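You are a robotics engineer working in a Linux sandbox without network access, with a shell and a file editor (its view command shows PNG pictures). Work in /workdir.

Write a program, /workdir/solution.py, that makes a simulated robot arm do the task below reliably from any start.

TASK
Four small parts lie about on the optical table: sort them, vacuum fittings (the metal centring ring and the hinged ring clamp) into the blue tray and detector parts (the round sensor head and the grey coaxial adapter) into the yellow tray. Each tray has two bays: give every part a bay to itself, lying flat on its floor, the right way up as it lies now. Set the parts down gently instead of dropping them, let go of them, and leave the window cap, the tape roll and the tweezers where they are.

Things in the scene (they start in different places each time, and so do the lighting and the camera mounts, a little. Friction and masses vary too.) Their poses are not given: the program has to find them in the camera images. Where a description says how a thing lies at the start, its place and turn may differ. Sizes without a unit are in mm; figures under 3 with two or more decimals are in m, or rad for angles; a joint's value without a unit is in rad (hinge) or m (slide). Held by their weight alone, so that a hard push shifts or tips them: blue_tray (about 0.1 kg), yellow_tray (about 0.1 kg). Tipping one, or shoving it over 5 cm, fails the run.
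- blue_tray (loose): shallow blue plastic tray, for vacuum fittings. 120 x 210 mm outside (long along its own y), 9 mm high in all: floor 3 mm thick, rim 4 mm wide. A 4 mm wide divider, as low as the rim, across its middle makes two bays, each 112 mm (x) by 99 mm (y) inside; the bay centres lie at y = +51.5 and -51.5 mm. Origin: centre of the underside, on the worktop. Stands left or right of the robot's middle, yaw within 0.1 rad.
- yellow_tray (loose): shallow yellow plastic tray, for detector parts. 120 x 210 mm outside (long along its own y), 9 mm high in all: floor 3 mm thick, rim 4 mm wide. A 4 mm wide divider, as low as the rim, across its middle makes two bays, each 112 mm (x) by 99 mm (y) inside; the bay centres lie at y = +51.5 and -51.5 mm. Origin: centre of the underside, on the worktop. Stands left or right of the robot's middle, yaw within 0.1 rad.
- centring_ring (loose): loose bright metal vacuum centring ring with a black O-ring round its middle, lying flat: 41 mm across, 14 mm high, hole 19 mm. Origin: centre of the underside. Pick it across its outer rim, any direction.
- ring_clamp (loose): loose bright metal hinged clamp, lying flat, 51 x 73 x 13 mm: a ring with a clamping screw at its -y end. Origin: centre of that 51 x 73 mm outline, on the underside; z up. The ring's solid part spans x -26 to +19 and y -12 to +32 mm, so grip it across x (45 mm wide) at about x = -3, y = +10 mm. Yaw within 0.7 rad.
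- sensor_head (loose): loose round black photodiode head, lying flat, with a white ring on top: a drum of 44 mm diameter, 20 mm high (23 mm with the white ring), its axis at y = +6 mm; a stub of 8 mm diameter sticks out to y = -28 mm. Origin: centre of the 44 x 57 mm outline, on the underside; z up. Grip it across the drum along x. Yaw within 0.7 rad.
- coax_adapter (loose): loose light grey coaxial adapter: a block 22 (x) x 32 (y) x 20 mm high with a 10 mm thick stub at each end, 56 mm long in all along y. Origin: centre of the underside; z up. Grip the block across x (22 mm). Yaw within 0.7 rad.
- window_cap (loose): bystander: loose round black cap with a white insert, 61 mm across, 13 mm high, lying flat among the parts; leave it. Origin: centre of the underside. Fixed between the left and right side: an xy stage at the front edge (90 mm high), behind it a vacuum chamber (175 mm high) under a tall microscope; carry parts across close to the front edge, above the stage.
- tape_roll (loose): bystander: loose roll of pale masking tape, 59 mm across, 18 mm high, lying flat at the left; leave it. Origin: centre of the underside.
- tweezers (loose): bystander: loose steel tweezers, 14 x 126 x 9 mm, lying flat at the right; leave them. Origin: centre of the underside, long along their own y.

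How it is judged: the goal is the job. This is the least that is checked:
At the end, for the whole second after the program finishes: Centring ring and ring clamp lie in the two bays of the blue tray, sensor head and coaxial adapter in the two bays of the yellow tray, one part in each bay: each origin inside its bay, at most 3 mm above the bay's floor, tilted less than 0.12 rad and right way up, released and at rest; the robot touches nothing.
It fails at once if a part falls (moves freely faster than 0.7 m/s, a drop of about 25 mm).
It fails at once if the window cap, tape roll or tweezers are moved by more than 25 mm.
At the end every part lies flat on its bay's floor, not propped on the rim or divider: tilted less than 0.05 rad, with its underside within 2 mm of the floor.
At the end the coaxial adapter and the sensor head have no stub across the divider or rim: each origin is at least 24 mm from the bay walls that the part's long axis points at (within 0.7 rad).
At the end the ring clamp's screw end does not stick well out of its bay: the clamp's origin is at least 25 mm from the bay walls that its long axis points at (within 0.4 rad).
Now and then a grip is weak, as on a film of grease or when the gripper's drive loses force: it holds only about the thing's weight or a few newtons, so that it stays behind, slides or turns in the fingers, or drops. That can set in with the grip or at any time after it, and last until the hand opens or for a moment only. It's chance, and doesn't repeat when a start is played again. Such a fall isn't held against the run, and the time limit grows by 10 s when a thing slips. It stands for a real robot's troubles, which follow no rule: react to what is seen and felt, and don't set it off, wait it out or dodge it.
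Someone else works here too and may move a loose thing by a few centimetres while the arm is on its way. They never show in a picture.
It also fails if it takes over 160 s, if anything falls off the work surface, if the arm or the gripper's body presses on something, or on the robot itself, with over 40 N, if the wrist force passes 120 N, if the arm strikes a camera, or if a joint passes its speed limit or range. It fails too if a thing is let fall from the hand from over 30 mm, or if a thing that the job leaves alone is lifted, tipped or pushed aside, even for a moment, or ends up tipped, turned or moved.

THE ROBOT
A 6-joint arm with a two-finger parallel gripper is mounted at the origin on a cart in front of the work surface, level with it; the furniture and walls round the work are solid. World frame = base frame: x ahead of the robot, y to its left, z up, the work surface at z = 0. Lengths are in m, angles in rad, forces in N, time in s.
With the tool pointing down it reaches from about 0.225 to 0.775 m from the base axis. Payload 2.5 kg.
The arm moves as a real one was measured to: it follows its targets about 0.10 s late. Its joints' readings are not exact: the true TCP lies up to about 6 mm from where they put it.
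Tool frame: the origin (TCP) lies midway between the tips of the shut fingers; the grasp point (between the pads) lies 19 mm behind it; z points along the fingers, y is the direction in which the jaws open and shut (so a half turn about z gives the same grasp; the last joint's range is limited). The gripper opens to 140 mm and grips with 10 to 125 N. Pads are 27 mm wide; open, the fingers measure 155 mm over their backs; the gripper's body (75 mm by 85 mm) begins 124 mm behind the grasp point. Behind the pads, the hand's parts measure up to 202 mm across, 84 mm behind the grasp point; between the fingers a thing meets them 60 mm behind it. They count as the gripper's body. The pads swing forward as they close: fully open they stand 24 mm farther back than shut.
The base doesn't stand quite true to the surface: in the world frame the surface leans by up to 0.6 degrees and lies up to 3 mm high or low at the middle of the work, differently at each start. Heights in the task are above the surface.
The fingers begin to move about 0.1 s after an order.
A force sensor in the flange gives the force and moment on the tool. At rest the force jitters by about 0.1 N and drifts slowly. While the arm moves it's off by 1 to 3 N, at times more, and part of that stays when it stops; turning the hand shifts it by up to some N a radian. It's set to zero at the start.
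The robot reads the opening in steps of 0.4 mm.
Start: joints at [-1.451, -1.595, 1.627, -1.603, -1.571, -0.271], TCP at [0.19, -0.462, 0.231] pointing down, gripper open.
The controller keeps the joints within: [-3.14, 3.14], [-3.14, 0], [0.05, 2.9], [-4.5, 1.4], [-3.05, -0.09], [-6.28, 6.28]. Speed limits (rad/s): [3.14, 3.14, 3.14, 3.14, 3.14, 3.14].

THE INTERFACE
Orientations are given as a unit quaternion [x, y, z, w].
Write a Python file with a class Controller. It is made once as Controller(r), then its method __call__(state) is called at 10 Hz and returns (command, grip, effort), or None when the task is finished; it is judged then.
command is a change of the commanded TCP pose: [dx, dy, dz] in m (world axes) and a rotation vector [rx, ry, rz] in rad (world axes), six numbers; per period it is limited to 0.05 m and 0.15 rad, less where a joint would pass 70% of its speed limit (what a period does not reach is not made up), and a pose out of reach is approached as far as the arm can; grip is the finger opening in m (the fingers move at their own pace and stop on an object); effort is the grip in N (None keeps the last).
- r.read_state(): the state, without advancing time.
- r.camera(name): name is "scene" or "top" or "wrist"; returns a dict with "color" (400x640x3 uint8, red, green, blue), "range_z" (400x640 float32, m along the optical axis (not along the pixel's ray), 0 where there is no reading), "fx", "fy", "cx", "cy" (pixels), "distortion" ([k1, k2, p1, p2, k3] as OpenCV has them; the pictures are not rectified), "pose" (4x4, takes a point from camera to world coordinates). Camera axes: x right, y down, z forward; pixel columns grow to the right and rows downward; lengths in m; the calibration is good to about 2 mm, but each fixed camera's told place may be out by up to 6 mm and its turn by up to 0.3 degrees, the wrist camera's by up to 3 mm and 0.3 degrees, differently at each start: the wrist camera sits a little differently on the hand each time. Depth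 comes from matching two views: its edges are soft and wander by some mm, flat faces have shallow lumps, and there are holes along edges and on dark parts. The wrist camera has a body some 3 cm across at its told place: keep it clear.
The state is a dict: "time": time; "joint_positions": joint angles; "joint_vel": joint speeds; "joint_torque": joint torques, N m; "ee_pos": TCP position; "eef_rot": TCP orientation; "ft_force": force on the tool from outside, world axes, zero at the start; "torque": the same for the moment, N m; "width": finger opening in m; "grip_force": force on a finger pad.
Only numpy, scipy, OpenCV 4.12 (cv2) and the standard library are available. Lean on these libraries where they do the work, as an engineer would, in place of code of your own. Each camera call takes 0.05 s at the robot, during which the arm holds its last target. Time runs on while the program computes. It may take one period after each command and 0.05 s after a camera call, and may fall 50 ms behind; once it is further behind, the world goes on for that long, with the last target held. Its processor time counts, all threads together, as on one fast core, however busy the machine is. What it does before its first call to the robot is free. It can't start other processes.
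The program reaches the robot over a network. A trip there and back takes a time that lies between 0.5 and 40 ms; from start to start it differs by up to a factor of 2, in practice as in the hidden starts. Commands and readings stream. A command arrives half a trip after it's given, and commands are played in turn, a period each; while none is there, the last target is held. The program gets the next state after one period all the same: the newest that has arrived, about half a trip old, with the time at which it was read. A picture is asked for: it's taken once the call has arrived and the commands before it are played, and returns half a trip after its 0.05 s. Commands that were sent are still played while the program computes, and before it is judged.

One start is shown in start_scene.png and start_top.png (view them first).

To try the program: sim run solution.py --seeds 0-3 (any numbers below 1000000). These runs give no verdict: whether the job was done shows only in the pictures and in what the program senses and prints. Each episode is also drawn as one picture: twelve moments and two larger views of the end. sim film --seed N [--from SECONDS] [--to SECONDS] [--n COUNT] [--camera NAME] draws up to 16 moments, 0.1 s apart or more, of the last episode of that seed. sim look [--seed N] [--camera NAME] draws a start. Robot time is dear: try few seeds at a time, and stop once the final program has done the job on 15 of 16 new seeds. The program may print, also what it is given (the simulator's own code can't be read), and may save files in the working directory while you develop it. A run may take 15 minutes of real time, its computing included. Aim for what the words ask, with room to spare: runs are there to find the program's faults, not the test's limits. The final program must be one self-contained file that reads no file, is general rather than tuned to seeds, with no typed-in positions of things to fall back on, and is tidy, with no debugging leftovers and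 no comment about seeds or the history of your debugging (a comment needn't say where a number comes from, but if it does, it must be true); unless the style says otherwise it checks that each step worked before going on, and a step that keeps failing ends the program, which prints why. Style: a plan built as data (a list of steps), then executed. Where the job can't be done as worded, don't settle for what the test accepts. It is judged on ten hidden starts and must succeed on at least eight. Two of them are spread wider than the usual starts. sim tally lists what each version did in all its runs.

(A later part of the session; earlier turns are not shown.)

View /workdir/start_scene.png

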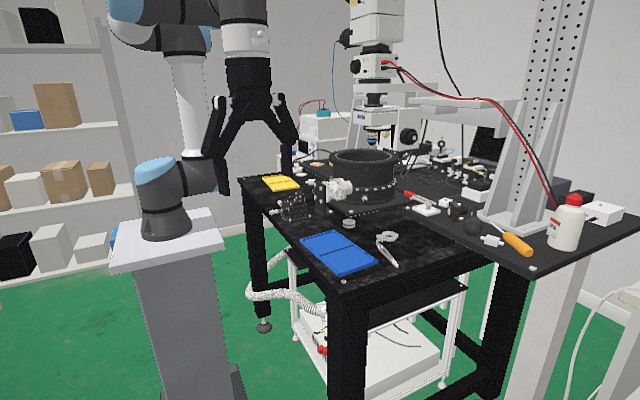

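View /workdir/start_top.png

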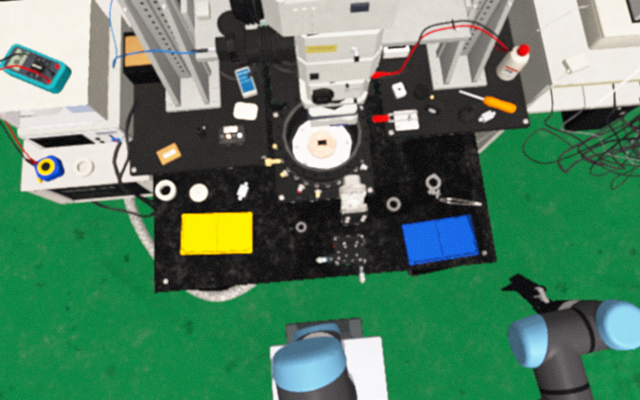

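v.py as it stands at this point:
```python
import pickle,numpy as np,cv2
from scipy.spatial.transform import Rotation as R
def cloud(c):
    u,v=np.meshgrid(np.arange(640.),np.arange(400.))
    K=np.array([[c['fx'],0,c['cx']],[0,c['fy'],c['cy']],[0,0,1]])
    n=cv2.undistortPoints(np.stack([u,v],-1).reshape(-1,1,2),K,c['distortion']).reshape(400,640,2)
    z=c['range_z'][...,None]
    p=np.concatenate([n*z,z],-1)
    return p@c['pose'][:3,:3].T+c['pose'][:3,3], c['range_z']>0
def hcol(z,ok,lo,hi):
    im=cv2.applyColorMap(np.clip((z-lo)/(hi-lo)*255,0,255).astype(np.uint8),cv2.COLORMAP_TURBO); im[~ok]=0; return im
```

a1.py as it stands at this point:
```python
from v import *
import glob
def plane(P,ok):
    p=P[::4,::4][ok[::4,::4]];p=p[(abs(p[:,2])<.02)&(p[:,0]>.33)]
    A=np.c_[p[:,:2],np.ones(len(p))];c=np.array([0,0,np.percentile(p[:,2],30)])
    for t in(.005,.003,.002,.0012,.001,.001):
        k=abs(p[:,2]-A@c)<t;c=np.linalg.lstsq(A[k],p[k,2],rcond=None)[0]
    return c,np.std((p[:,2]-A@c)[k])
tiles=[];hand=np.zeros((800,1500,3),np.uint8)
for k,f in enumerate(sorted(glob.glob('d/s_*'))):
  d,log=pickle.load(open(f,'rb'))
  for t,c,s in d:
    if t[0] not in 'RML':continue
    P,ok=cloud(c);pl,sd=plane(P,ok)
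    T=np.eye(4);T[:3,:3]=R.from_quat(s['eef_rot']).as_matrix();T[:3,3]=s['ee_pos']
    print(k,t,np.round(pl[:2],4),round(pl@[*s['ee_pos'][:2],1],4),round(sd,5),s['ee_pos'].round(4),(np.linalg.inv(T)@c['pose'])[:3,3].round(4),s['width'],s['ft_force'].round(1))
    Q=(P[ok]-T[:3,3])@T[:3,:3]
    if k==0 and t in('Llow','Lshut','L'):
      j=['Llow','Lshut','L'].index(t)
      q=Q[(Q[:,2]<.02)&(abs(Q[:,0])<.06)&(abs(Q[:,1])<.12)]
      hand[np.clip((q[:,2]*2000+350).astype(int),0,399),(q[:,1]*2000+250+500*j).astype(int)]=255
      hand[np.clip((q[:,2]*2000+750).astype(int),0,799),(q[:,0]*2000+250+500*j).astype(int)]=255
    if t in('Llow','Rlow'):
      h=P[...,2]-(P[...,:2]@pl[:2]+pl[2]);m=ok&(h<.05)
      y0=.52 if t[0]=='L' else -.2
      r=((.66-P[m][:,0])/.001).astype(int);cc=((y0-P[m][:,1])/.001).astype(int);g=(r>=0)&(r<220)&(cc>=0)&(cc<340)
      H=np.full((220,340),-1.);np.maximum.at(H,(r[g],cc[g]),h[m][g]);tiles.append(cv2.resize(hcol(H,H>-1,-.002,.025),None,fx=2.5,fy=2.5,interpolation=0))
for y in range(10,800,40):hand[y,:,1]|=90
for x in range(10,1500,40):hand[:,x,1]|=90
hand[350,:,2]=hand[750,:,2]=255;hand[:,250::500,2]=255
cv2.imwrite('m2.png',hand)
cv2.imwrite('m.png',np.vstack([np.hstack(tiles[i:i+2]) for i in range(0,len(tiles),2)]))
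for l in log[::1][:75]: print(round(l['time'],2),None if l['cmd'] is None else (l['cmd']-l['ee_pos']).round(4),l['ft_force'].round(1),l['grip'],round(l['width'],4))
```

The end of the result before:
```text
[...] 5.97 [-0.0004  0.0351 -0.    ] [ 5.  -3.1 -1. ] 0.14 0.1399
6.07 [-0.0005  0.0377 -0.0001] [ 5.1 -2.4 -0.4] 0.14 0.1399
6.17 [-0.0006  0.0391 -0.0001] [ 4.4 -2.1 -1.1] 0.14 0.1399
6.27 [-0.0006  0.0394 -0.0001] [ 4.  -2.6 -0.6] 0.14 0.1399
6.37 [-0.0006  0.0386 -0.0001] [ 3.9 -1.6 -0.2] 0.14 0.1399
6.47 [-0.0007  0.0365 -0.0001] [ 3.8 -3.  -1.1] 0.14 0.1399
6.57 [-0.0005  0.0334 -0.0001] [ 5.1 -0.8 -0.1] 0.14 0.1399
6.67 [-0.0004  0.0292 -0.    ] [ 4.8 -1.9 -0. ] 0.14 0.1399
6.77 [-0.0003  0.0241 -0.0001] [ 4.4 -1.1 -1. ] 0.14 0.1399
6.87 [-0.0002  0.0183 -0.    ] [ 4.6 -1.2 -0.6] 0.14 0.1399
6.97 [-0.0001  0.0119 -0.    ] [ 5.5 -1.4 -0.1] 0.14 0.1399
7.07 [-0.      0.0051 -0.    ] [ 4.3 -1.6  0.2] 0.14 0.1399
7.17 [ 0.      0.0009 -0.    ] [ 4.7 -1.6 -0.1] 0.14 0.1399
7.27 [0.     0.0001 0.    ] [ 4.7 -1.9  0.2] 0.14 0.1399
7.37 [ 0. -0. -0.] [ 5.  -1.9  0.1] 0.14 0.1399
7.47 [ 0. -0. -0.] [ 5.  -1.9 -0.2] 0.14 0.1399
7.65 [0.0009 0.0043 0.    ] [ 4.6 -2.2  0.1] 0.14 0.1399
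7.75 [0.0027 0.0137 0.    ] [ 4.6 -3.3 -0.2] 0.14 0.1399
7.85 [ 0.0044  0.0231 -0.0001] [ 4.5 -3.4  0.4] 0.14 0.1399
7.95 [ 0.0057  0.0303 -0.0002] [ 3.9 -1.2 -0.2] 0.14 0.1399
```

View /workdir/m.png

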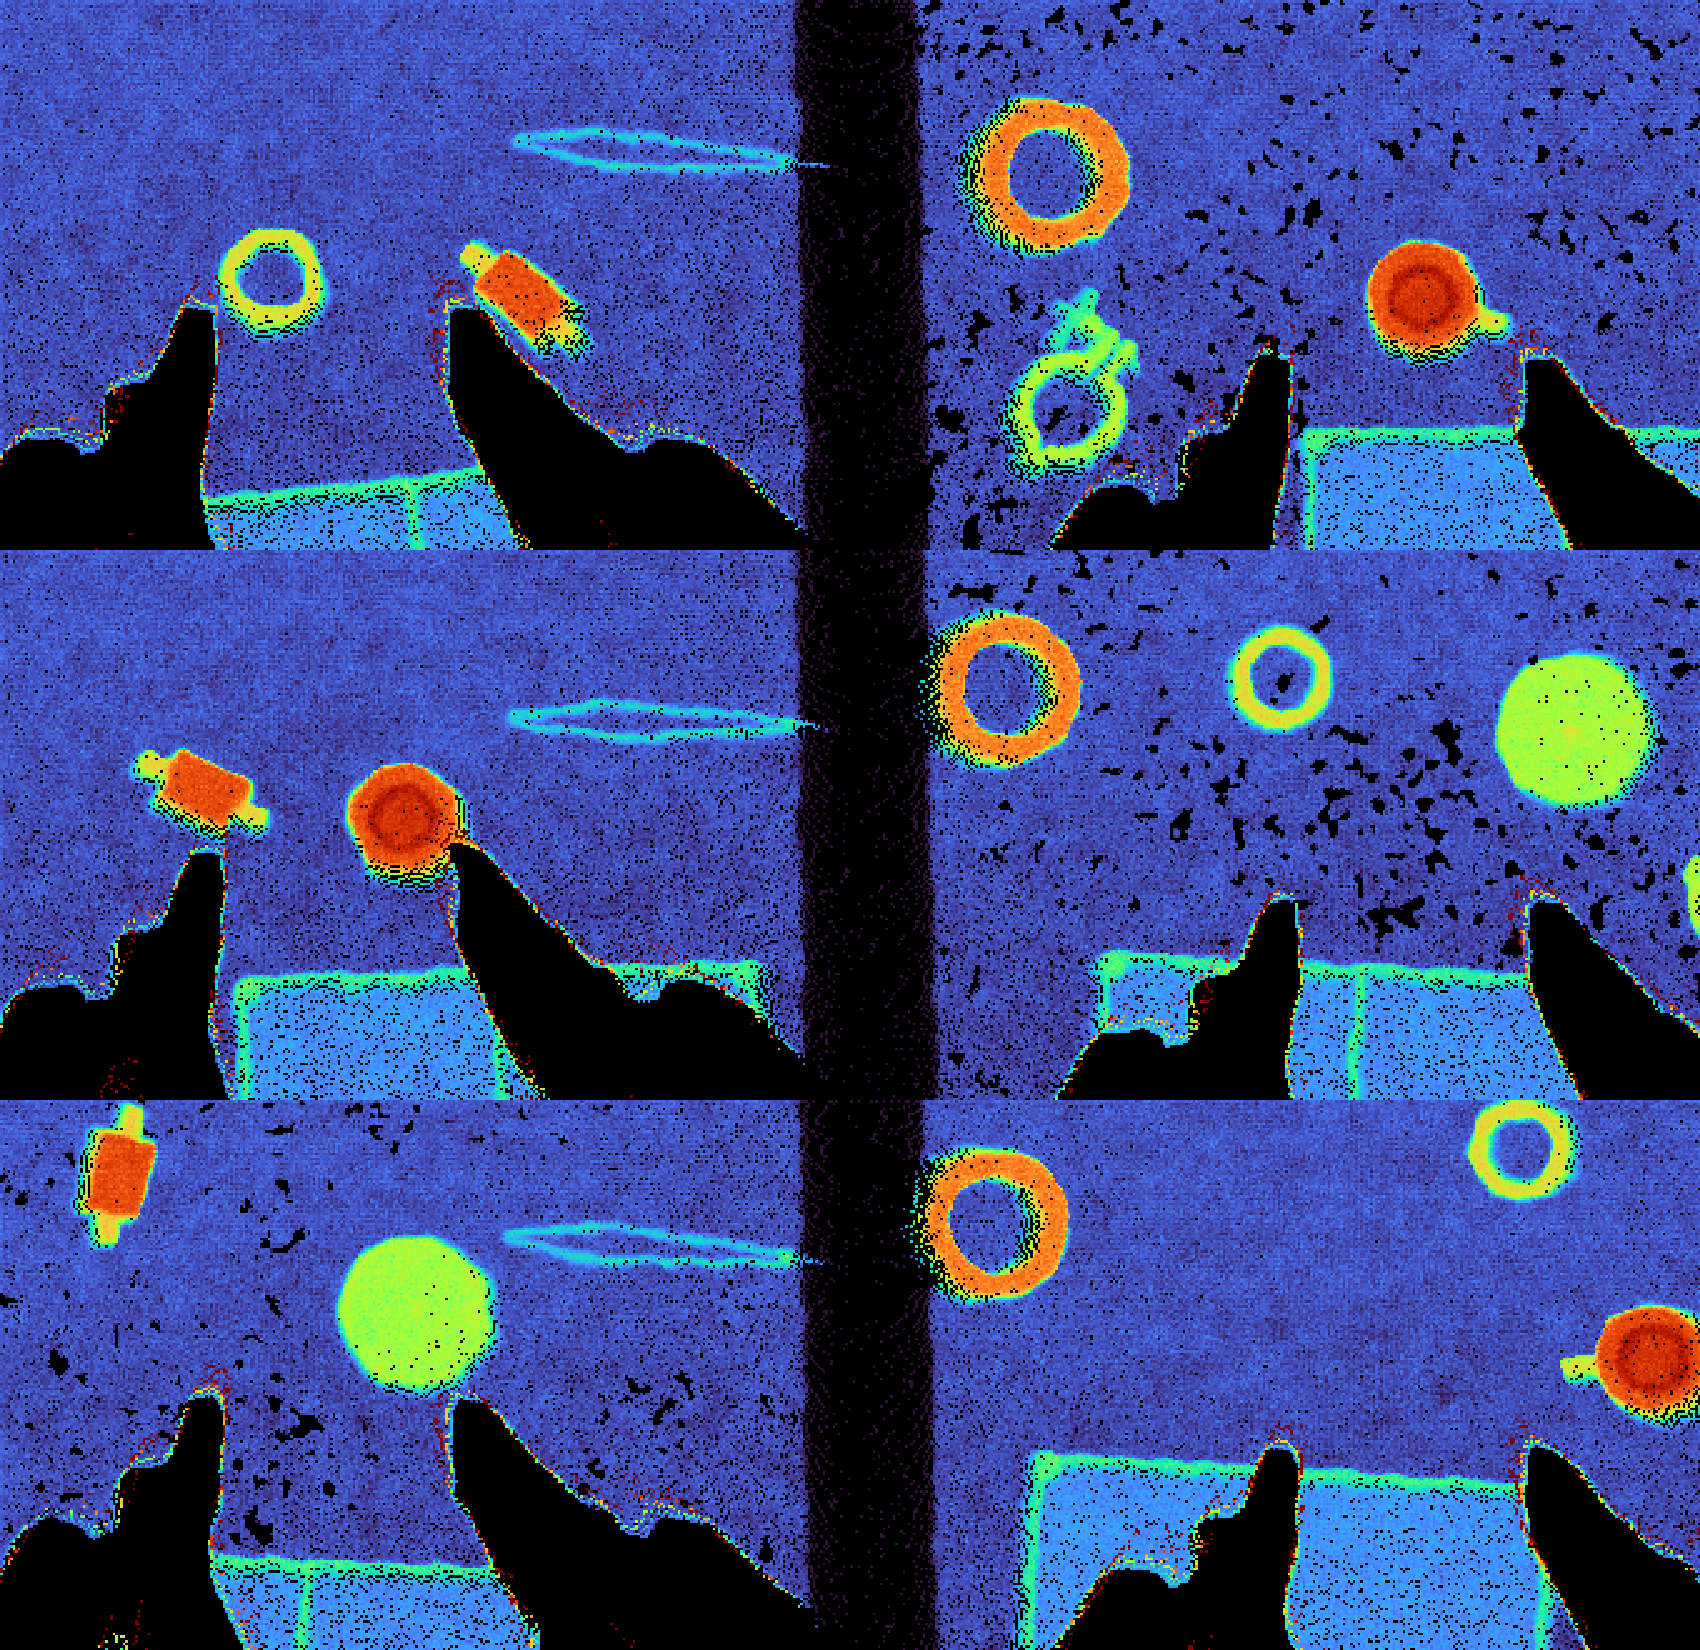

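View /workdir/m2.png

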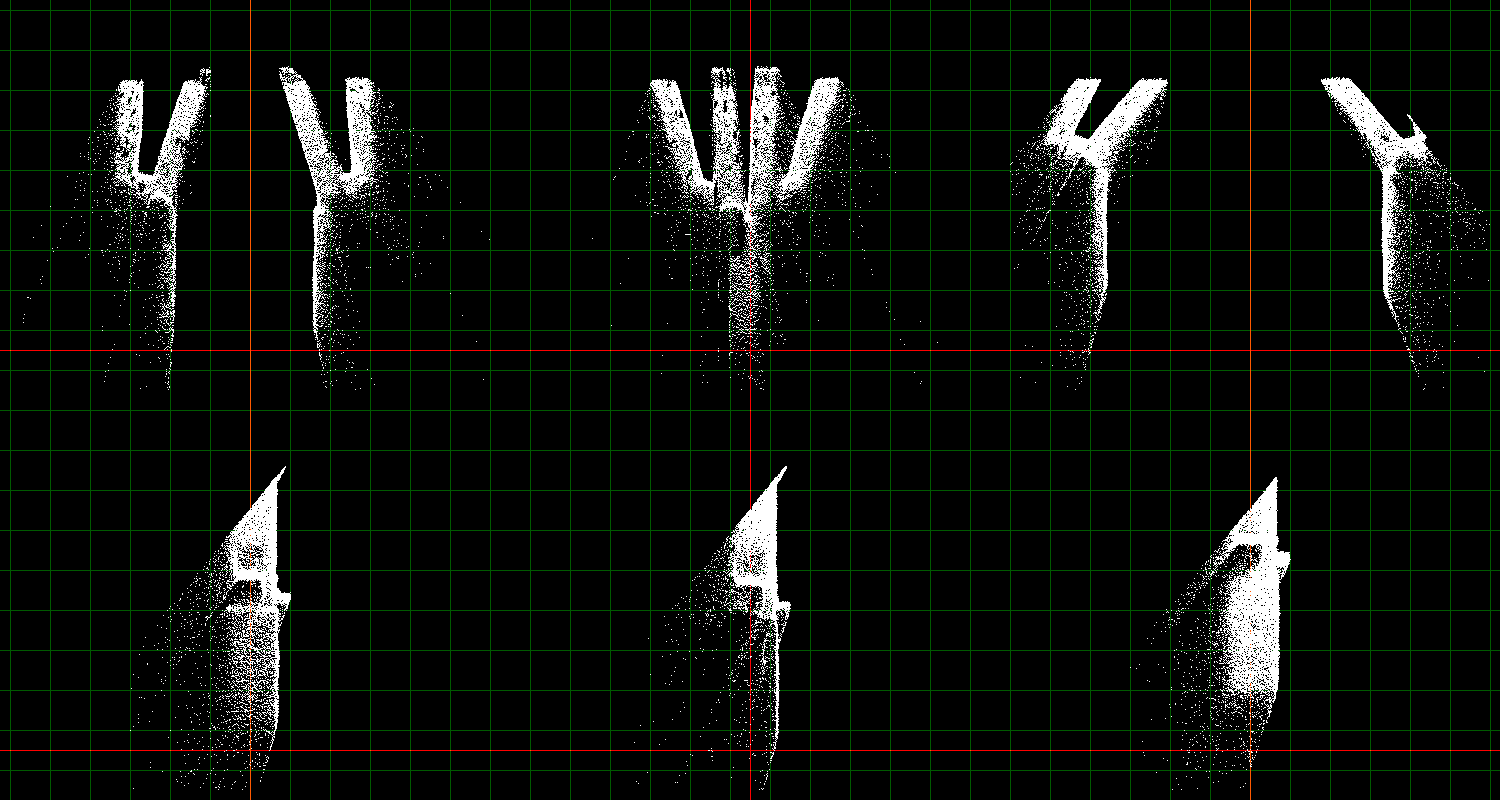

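```bash
cd /workdir; cat > a2.py <<'E'
from v import *
import glob
exec(open('a1.py').read().split('tiles=')[0].split('import glob')[1])
fs=sorted(glob.glob('d/s_*'))
d,log=pickle.load(open(fs[0],'rb'))
c=[c for t,c,s in d if t=='Llow'][0]
P,ok=cloud(c);pl,_=plane(P,ok)
h=P[...,2]-(P[...,:2]@pl[:2]+pl[2])
# clamp: colour on plane
K=np.array([[c['fx'],0,c['cx']],[0,c['fy'],c['cy']],[0,0,1]])
Ti=np.linalg.inv(c['pose'])
cen=np.array([.66-410/2500,.52-(1068-850)/2500])
def ortho(yaw,z=.011,n=400,s=.00025):
    u,v=np.meshgrid((np.arange(n)-n/2)*s,-(np.arange(n)-n/2)*s)
    x=cen[0]+u*np.cos(yaw)-v*np.sin(yaw);y=cen[1]+u*np.sin(yaw)+v*np.cos(yaw)
    p=np.stack([x,y,z+x*pl[0]+y*pl[1]+pl[2]],-1).reshape(-1,3)@Ti[:3,:3].T+Ti[:3,3]
    uv=cv2.projectPoints(p,np.zeros(3),np.zeros(3),K,c['distortion'])[0].reshape(n,n,2).astype(np.float32)
    return cv2.remap(c['color'],uv,None,cv2.INTER_CUBIC),cv2.remap(np.where(ok,h,0).astype(np.float32),uv,None,cv2.INTER_NEAREST)
for deg in range(40,125,5):
    im,H=ortho(np.radians(deg));n,l,st,_=cv2.connectedComponentsWithStats(cv2.morphologyEx((im.min(2)>110).astype(np.uint8),cv2.MORPH_CLOSE,np.ones((9,9))));k=1+st[1:,4].argmax();x,y,w,hh=st[k,:4]/4
    print(deg,'w',w,'h',hh,'ring centre in outline frame',50-(x+w/2),(y+hh/2)-50)
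t=[]
for deg in(65,90):
  im,H=ortho(np.radians(deg));a=np.hstack([im[...,::-1],hcol(H,H>-1,0,.015)]);a=cv2.resize(a,None,fx=2,fy=2);a[::80,:,1]=200;a[:,::80,1]=200;t.append(a)
cv2.imwrite('m.png',np.vstack(t))
H=np.zeros((45,50))
for t,c,s in d:
  if t in 'RML':
    P,ok=cloud(c);p=P[ok];q=(p-s['ee_pos']);p=p[(p[:,2]<.19)&(np.linalg.norm(q-[0,0,0],axis=1)>.16)]
    r=((.72-p[:,0])/.01).astype(int);cc=((.2-p[:,1])/.01).astype(int);g=(r>=0)&(r<45)&(cc>=0)&(cc<50);np.maximum.at(H,(r[g],cc[g]),p[g,2])
print('     '+' '.join('%3d'%(20-j) for j in range(5,44)))
for i in range(45):print('%.2f '%(.72-i*.01)+' '.join('%3d'%(v*1000) if v>.005 else '  .' for v in H[i,5:44]))
E
python3 a2.py
```

View /workdir/m.png

```text
40 w 57.75 h 70.25 ring centre in outline frame -6.875 8.125
45 w 55.5 h 72.75 ring centre in outline frame -5.75 9.125
50 w 52.75 h 74.25 ring centre in outline frame -4.375 10.125
55 w 50.25 h 77.0 ring centre in outline frame -2.875 11.5
60 w 47.25 h 77.25 ring centre in outline frame -1.375 11.375
65 w 44.25 h 77.25 ring centre in outline frame -0.125 11.375
70 w 44.5 h 77.25 ring centre in outline frame 0.0 11.375
75 w 47.0 h 76.75 ring centre in outline frame 1.25 11.625
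80 w 49.25 h 76.25 ring centre in outline frame 2.375 11.875
85 w 51.75 h 75.5 ring centre in outline frame 3.375 12.25
90 w 53.5 h 74.75 ring centre in outline frame 4.25 12.625
95 w 55.25 h 73.5 ring centre in outline frame 5.125 13.25
100 w 57.5 h 72.25 ring centre in outline frame 5.5 13.875
105 w 59.75 h 69.25 ring centre in outline frame 5.625 12.375
110 w 61.75 h 67.25 ring centre in outline frame 5.625 11.375
115 w 63.75 h 64.5 ring centre in outline frame 5.875 10.25
120 w 65.5 h 61.75 ring centre in outline frame 6.0 8.875
      15  14  13  12  11  10   9   8   7   6   5   4   3   2   1   0  -1  -2  -3  -4  -5  -6  -7  -8  -9 -10 -11 -12 -13 -14 -15 -16 -17 -18 -19 -20 -21 -22 -23
0.72   .   .   .   .   .   .   .   .   .   .   .   .   .   .   .   .   .   .   .   .   .   .   .   .   .   .   .   .   .   .  10  10   9   .   .   .   .   .   .
0.71   .   .   .   .   .   .   .   .   .   .   .   .   .   .   .   .   .   .   .   .   .   .   .   .   .   .   .   .   .   .  67  66  10   .   .   .   .   .   .
0.70   9   9   .   8   .   .   .   .   .   .   .   .   .   .   .   .   .   .   .   .   .   .   .   .   .   .   .   .   . 122  74  67   9   5   .   .   .   .   .
0.69   9  50  44  23   6   .  69   .   .   .   .   .   .   .   .   .   .   .   .   .   .   .   .   .   .   .   .   . 166 171 171 166   9   6   .   .   .   .   .
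0.68 116 115 114 112 102 100 100  85   .   .   .   .   .   .   .   .   .   .   .   .   .   .   .   .   .   .   .   . 167 167 167 164   9   7   .   .   .   .   .
0.67 116 116 115 114 109 110 102  87  77   .   .   .   .   .   .   .   .   .   .   .   .   .   .   .   .   .   .   . 167 167 167  10  10   .   .   .   .   .   .
0.66 115 116 113 113  81  49  67  73  75   .   .   .   .   .   .   .   .   .   .   .   .   .   .   .   .   .   .  86 170 168 166  10  10   8   .   .   .   .   .
0.65   .   .   .   7  40  42  56  72  73  69   .   .   .   .   .   .   .   .   .   .   .   .   .   .   .   .   . 125 169 168  49  39  10   9   .   .   .   .   .
0.64   .   .   .  41  41  40  36  59  67  68   .   .   .   .   .   .   .   .   .   .   .   .   .   .   .   . 125 138 169 170  45  45  44   8   .   .   .   .   .
0.63   .   .   .   8  32  17   9   7  64  66  46   .   .   .   .   .   .   .   .   .   .   .   .   .   . 118 134 165 169  13  27  40  44   6   .   .   .   .   .
0.62   .   .   .   7   8   8   7   7   7  64  62  50   .   .   .   .   .   .   .   .   .   .   .   . 121 137 152 160  11  10  11  10  10   9   .   .   .   .   .
0.61   .   .   .   8   8   8   8   8   8   8  48  49   6   .   .   .   .   .   .   .   .  86  97 110 123 130 102  99  89  10  11  11  10   8   .   .   .   .   .
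0.60   .   .   .   8   8   8   9   8   9   9  42  46  37  21  11   .   .   .   .   .  72  81  83  95 102 105 105 100  95  11  11  11  10   9   .   .   .   .   .
0.59   .   .   .   7  13  13   8   8   8   8  40  36  25  12   9   .   .   .   .   .  71  75  83  94 101 104 105 100  94  11  12  15  16  10   .   .   .   .   .
0.58   .   .   .   8  14  14   9   8   9   8  10   9  10  10   9   .   .  30  41  60  60  65  97 110 114 118 118 115 109 100  13  16  15  10   .   .   .   .   .
0.57   .   .   .   8   8   8   8   8   8   8  10  10  10   9   9   9  19  21  36  57  69  88 101 111 116 119 118 115 111 100  12  14  13  10   .   .   .   .   .
0.56   .   .   .   .   .   .   .   .   .   .   .   .   .   .   .   9  26  37   .  60  76  88 104 112 117 118 118 115 111 102   .   5   6   .   .   .   .   .   .
0.55   .   .   .   .   .   .   .   .   .   .   .   .   .   .   .  13  23  35  50  60   .  88 101 110 115 114 114 115  99  96   .   .   .   .   .   .   .   .   .
0.54   .   .   .   .   .   .   .   .   .   .   .   .   .   .   .  13  25   .   .   .   .  82  96 103 110 112 109 104  99   .   .   .   .   .   .   .   .   .   .
0.53   .   .   .   .   .   .   .   9   9   9   7   .   .   .   .  11  16   .   .   .  71  85  96 104 109 110 110 107  99  11   .   .   .   .   .   .   .   .   .
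0.52   .   .   .   .   .   5   9   9   9   9   9   8   .   .   .   9  13  20  44  57  67  84 101 106 115 115 114 115  98  96  43  22  20   5   . 100   .   .   .
0.51   .   .   .   .   .   8  10   9  10  10   9   9   6   .   .   5  18  28  40  55  70  85 101 109 115 116 117 115 110  96  30  30  11   7  66  80   .   .   .
0.50   .   .   .   .   .   9   9  10  10  10   9   9   8   .   .   5  18  31  46  57  75  87 112 115 116 116 115 116 115 116   . 146 189  40  55  40   .   .   .
0.49  69   7   .   .   .   8  10  10  10  10  10  10   6   .   .   7  19  31  45   .   . 105 115 117 117 116 116 116 174 116 125 170 175  43  14  13   .   .   .
0.48 171 112 182   .   .   6  10  10  10   9  10   9   .   .   .  10  19  33  43  79  90 103 107 111 111 106 106 152 109 114 152 156  41   .   .  42   .   .   .
0.47  24 155 142 177   .   .   8   9  10   9   8   .   .   .   .   9  21  45  69  74  91  91  93  32  81  84 134  90  92   . 138  28   .   .   .  36   .   .   .
0.46  27   6   . 161 163 150   .   .   .   .   .   .   .   .   .  25  41  45   .  72  71   .   .   .   . 127  68  84 125 128  37   .   .   .   .  38   .   .   .
0.45  21   5   .   . 111 144  18   .   .   .   .   .   .   6  19  30  39  46  40  11  46  43  17 120 126  52  98 185 114  42   .   .   .   .   .  29   .   .   .
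0.44  13   7   .   .   .  97 127 128   .   .   .   .   .   7  18  28  32  31  26  32  49  50 104  96  81 145  98  92  28  17   .   .   .   .   6  41   .   .   .
0.43  13   6   .   .   .   .  74  64 111 105   .   .   .   6  15  17  15  15  21  72  85  95 100 128  89  89  89  80  65  28  21  14   7   .  43   .   .   . 152
0.42  90   7   . 168   .   .   .   .  37  93  87   .   .  68   .   .  32  40  38  72  87  96  89 121  88  88  89  71  55 137  35  25  12   7  44   .   .   .   .
0.41  26  69   . 166   .   .   .   .   .  38  33  75  70  57  47  11  20  41  57  66  74  75  72 134  69  71  66  57  43 133  15  12   9  19   .   .   .   .   .
0.40   .  43  53   .   .   .   .   .   .   .  20   9  63  54  46  38  30  37  56  71  65 114 124  56  56  59  67  55 113  28  13   .   .  29   . 102  77   .   .
0.39   .   7  40  31   . 144   .   .   .   .   .   .   6  39  41  38  34  46  49  52  65 113 122  57  57  60  66  65  39  27  13   . 155   .  71  71   .   .   .
0.38 178  43 165  40 175   .   .   .   .   .   .   .   8  26  34  37  36  41  39  52  58 110  58  56  57  59  58  51  34  25   6   . 152 133  63  41  54   .   .
0.37 117   9 155  14 168   .   .   .   .   .   .   5  16  26  31  32  37  31  35  42  49  49  48  49  49  54  56  56  39  15 119 119  26  47   8  43  48  94   .
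0.36  22 104   .  38 127  35 147   .  97   .  85   6  13  19  19  26  38  17 118  13  12  28  27  25  44  56  71  56  39  96 110  42  80  33  36  46   .   .   .
0.35  19   .   .   .   .  26  12   .   .   .   .   .   7  10  15  26   6   9  65 104  93   9  12  25   .  48  54  80 106 137  19  65  14  14   .  15 120   .   .
0.34   9   .   .   .   .   .  10   .   .   .   .   .   .   5  14   .   .  97   .  42   .   .  13  17 129  48  58 119 105 128  24   .   .  13   . 120 115   .   .
0.33   .   . 177   .   .   .   .   .  76   .   .   .   .   5   .   .   .   .   .   .  24   .   . 165  31 140  57  42 113  36   .   .   .   .   .  95   .   .   .
0.32  36   .   .   .  53   .   .   .   .   .   .   .  53   .  18   .   .   .  67   .   .   .   .   .  25  49  51  44   .   9   .   .   .   .  11   .   .   .   .
0.31   .  83   .   .   .  34   .   .   .   .  41   .   .  68   .   .   .   . 159   .  18   .   .   .  81  72 126  32  26   9   .   .   .   .  11   .   .   .   .
0.30   .   .   .   .   . 140   .   .   .   .   .   .   .   .   .   .   .   . 153   .  76   .   .   .   .   .  54  18   .   7   .   .   .   .  70   .   .   .   .
0.29   .   .   .   9   .   .   . 120   .   .   .   .   .   .   .  16  26   .   .   .   .  88   .   .   .   .   .   .   .   .   .   .   .   .   .   .   .   .   .
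0.28   .   .   .  31  26   .   .   5   .   .   .   .   .   .   .   .   .   .   .   .   .   .   .   .   .   .   .   .   .   .   .   .  25   .   .  92   .   .   .
```

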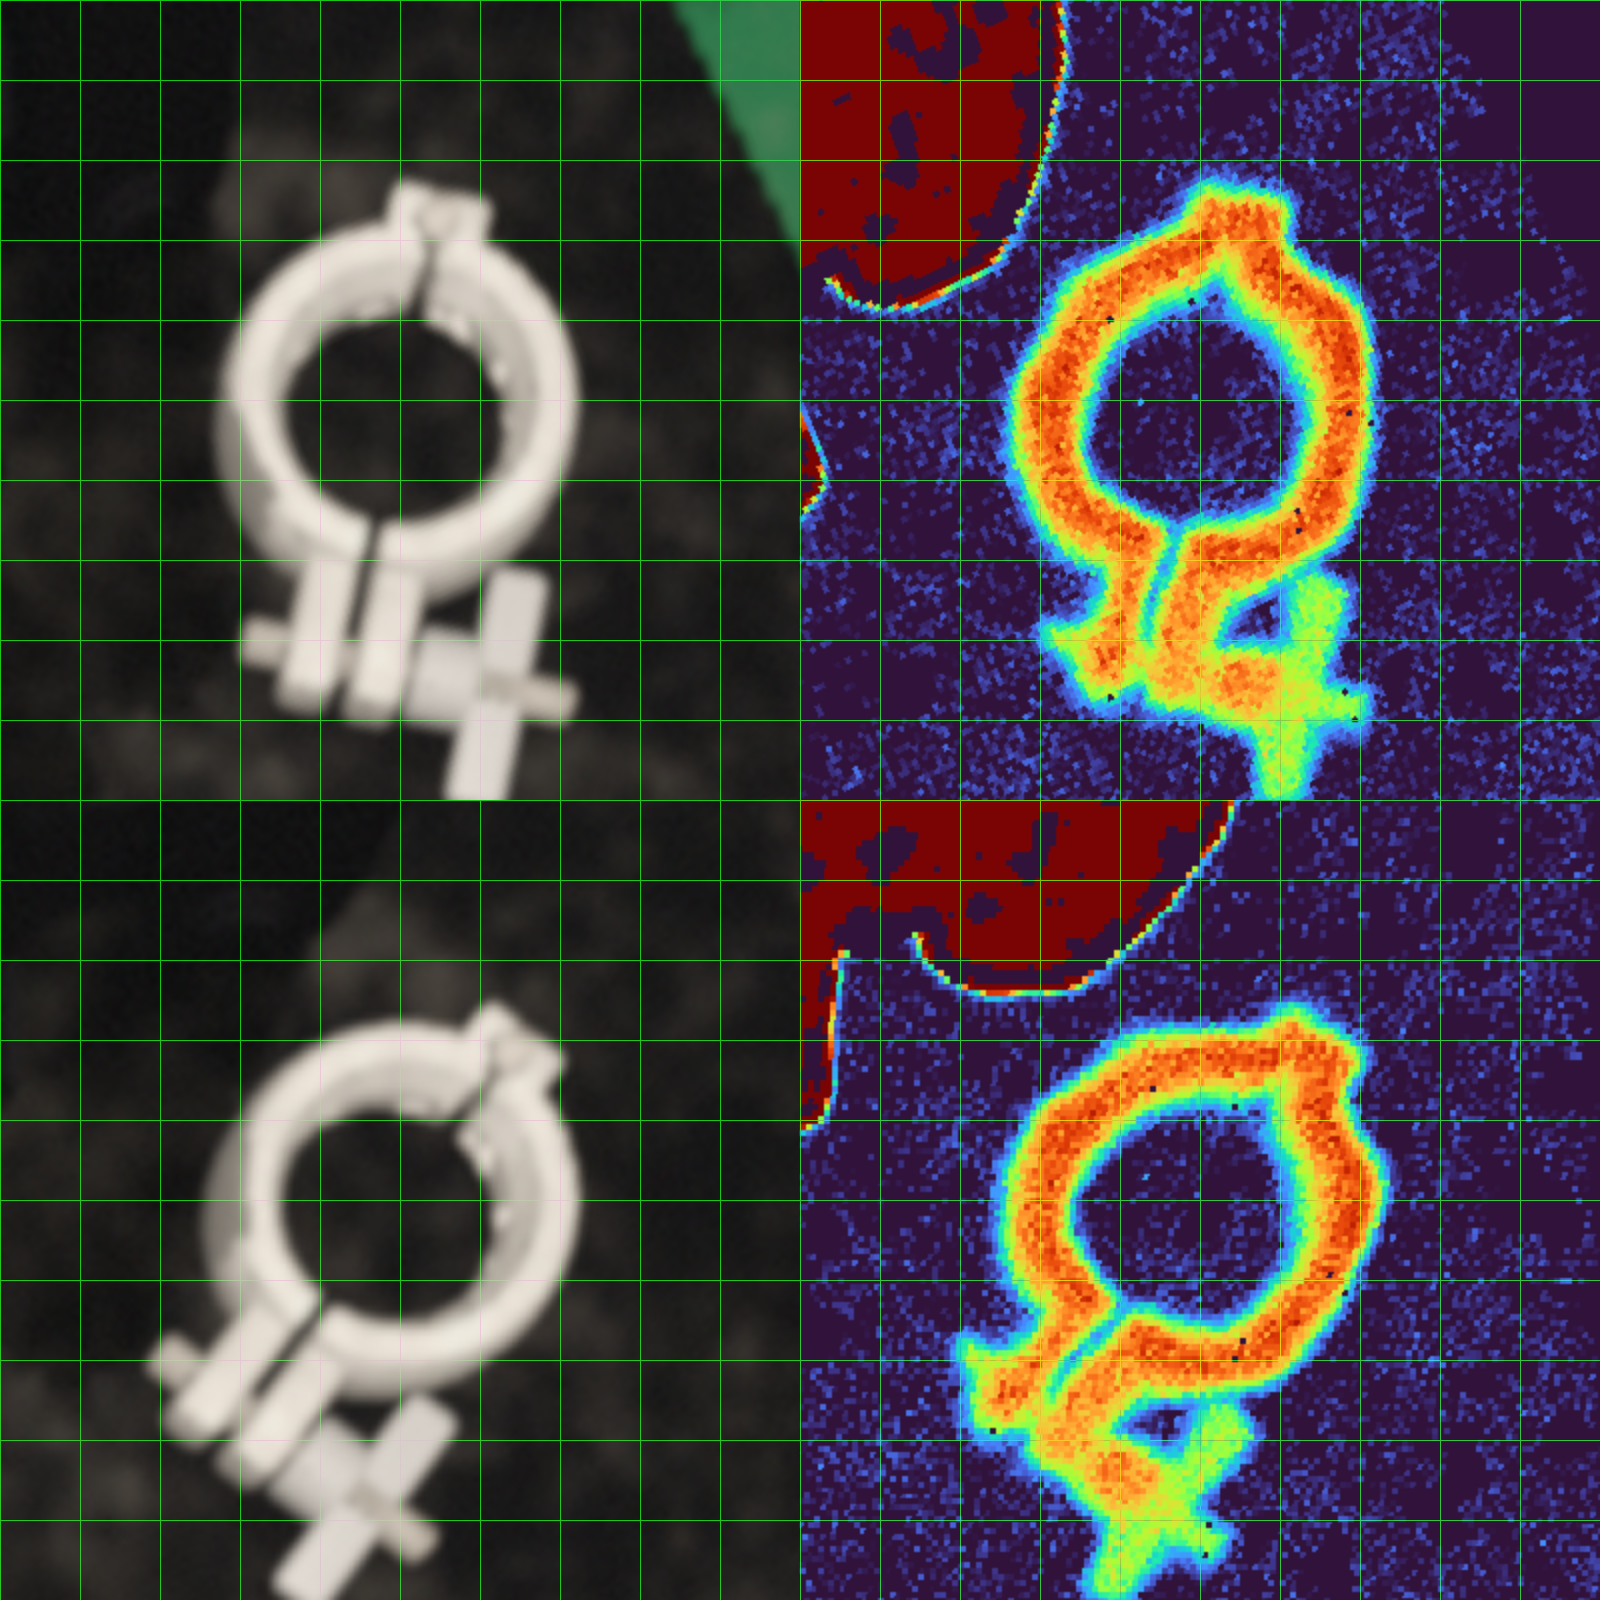

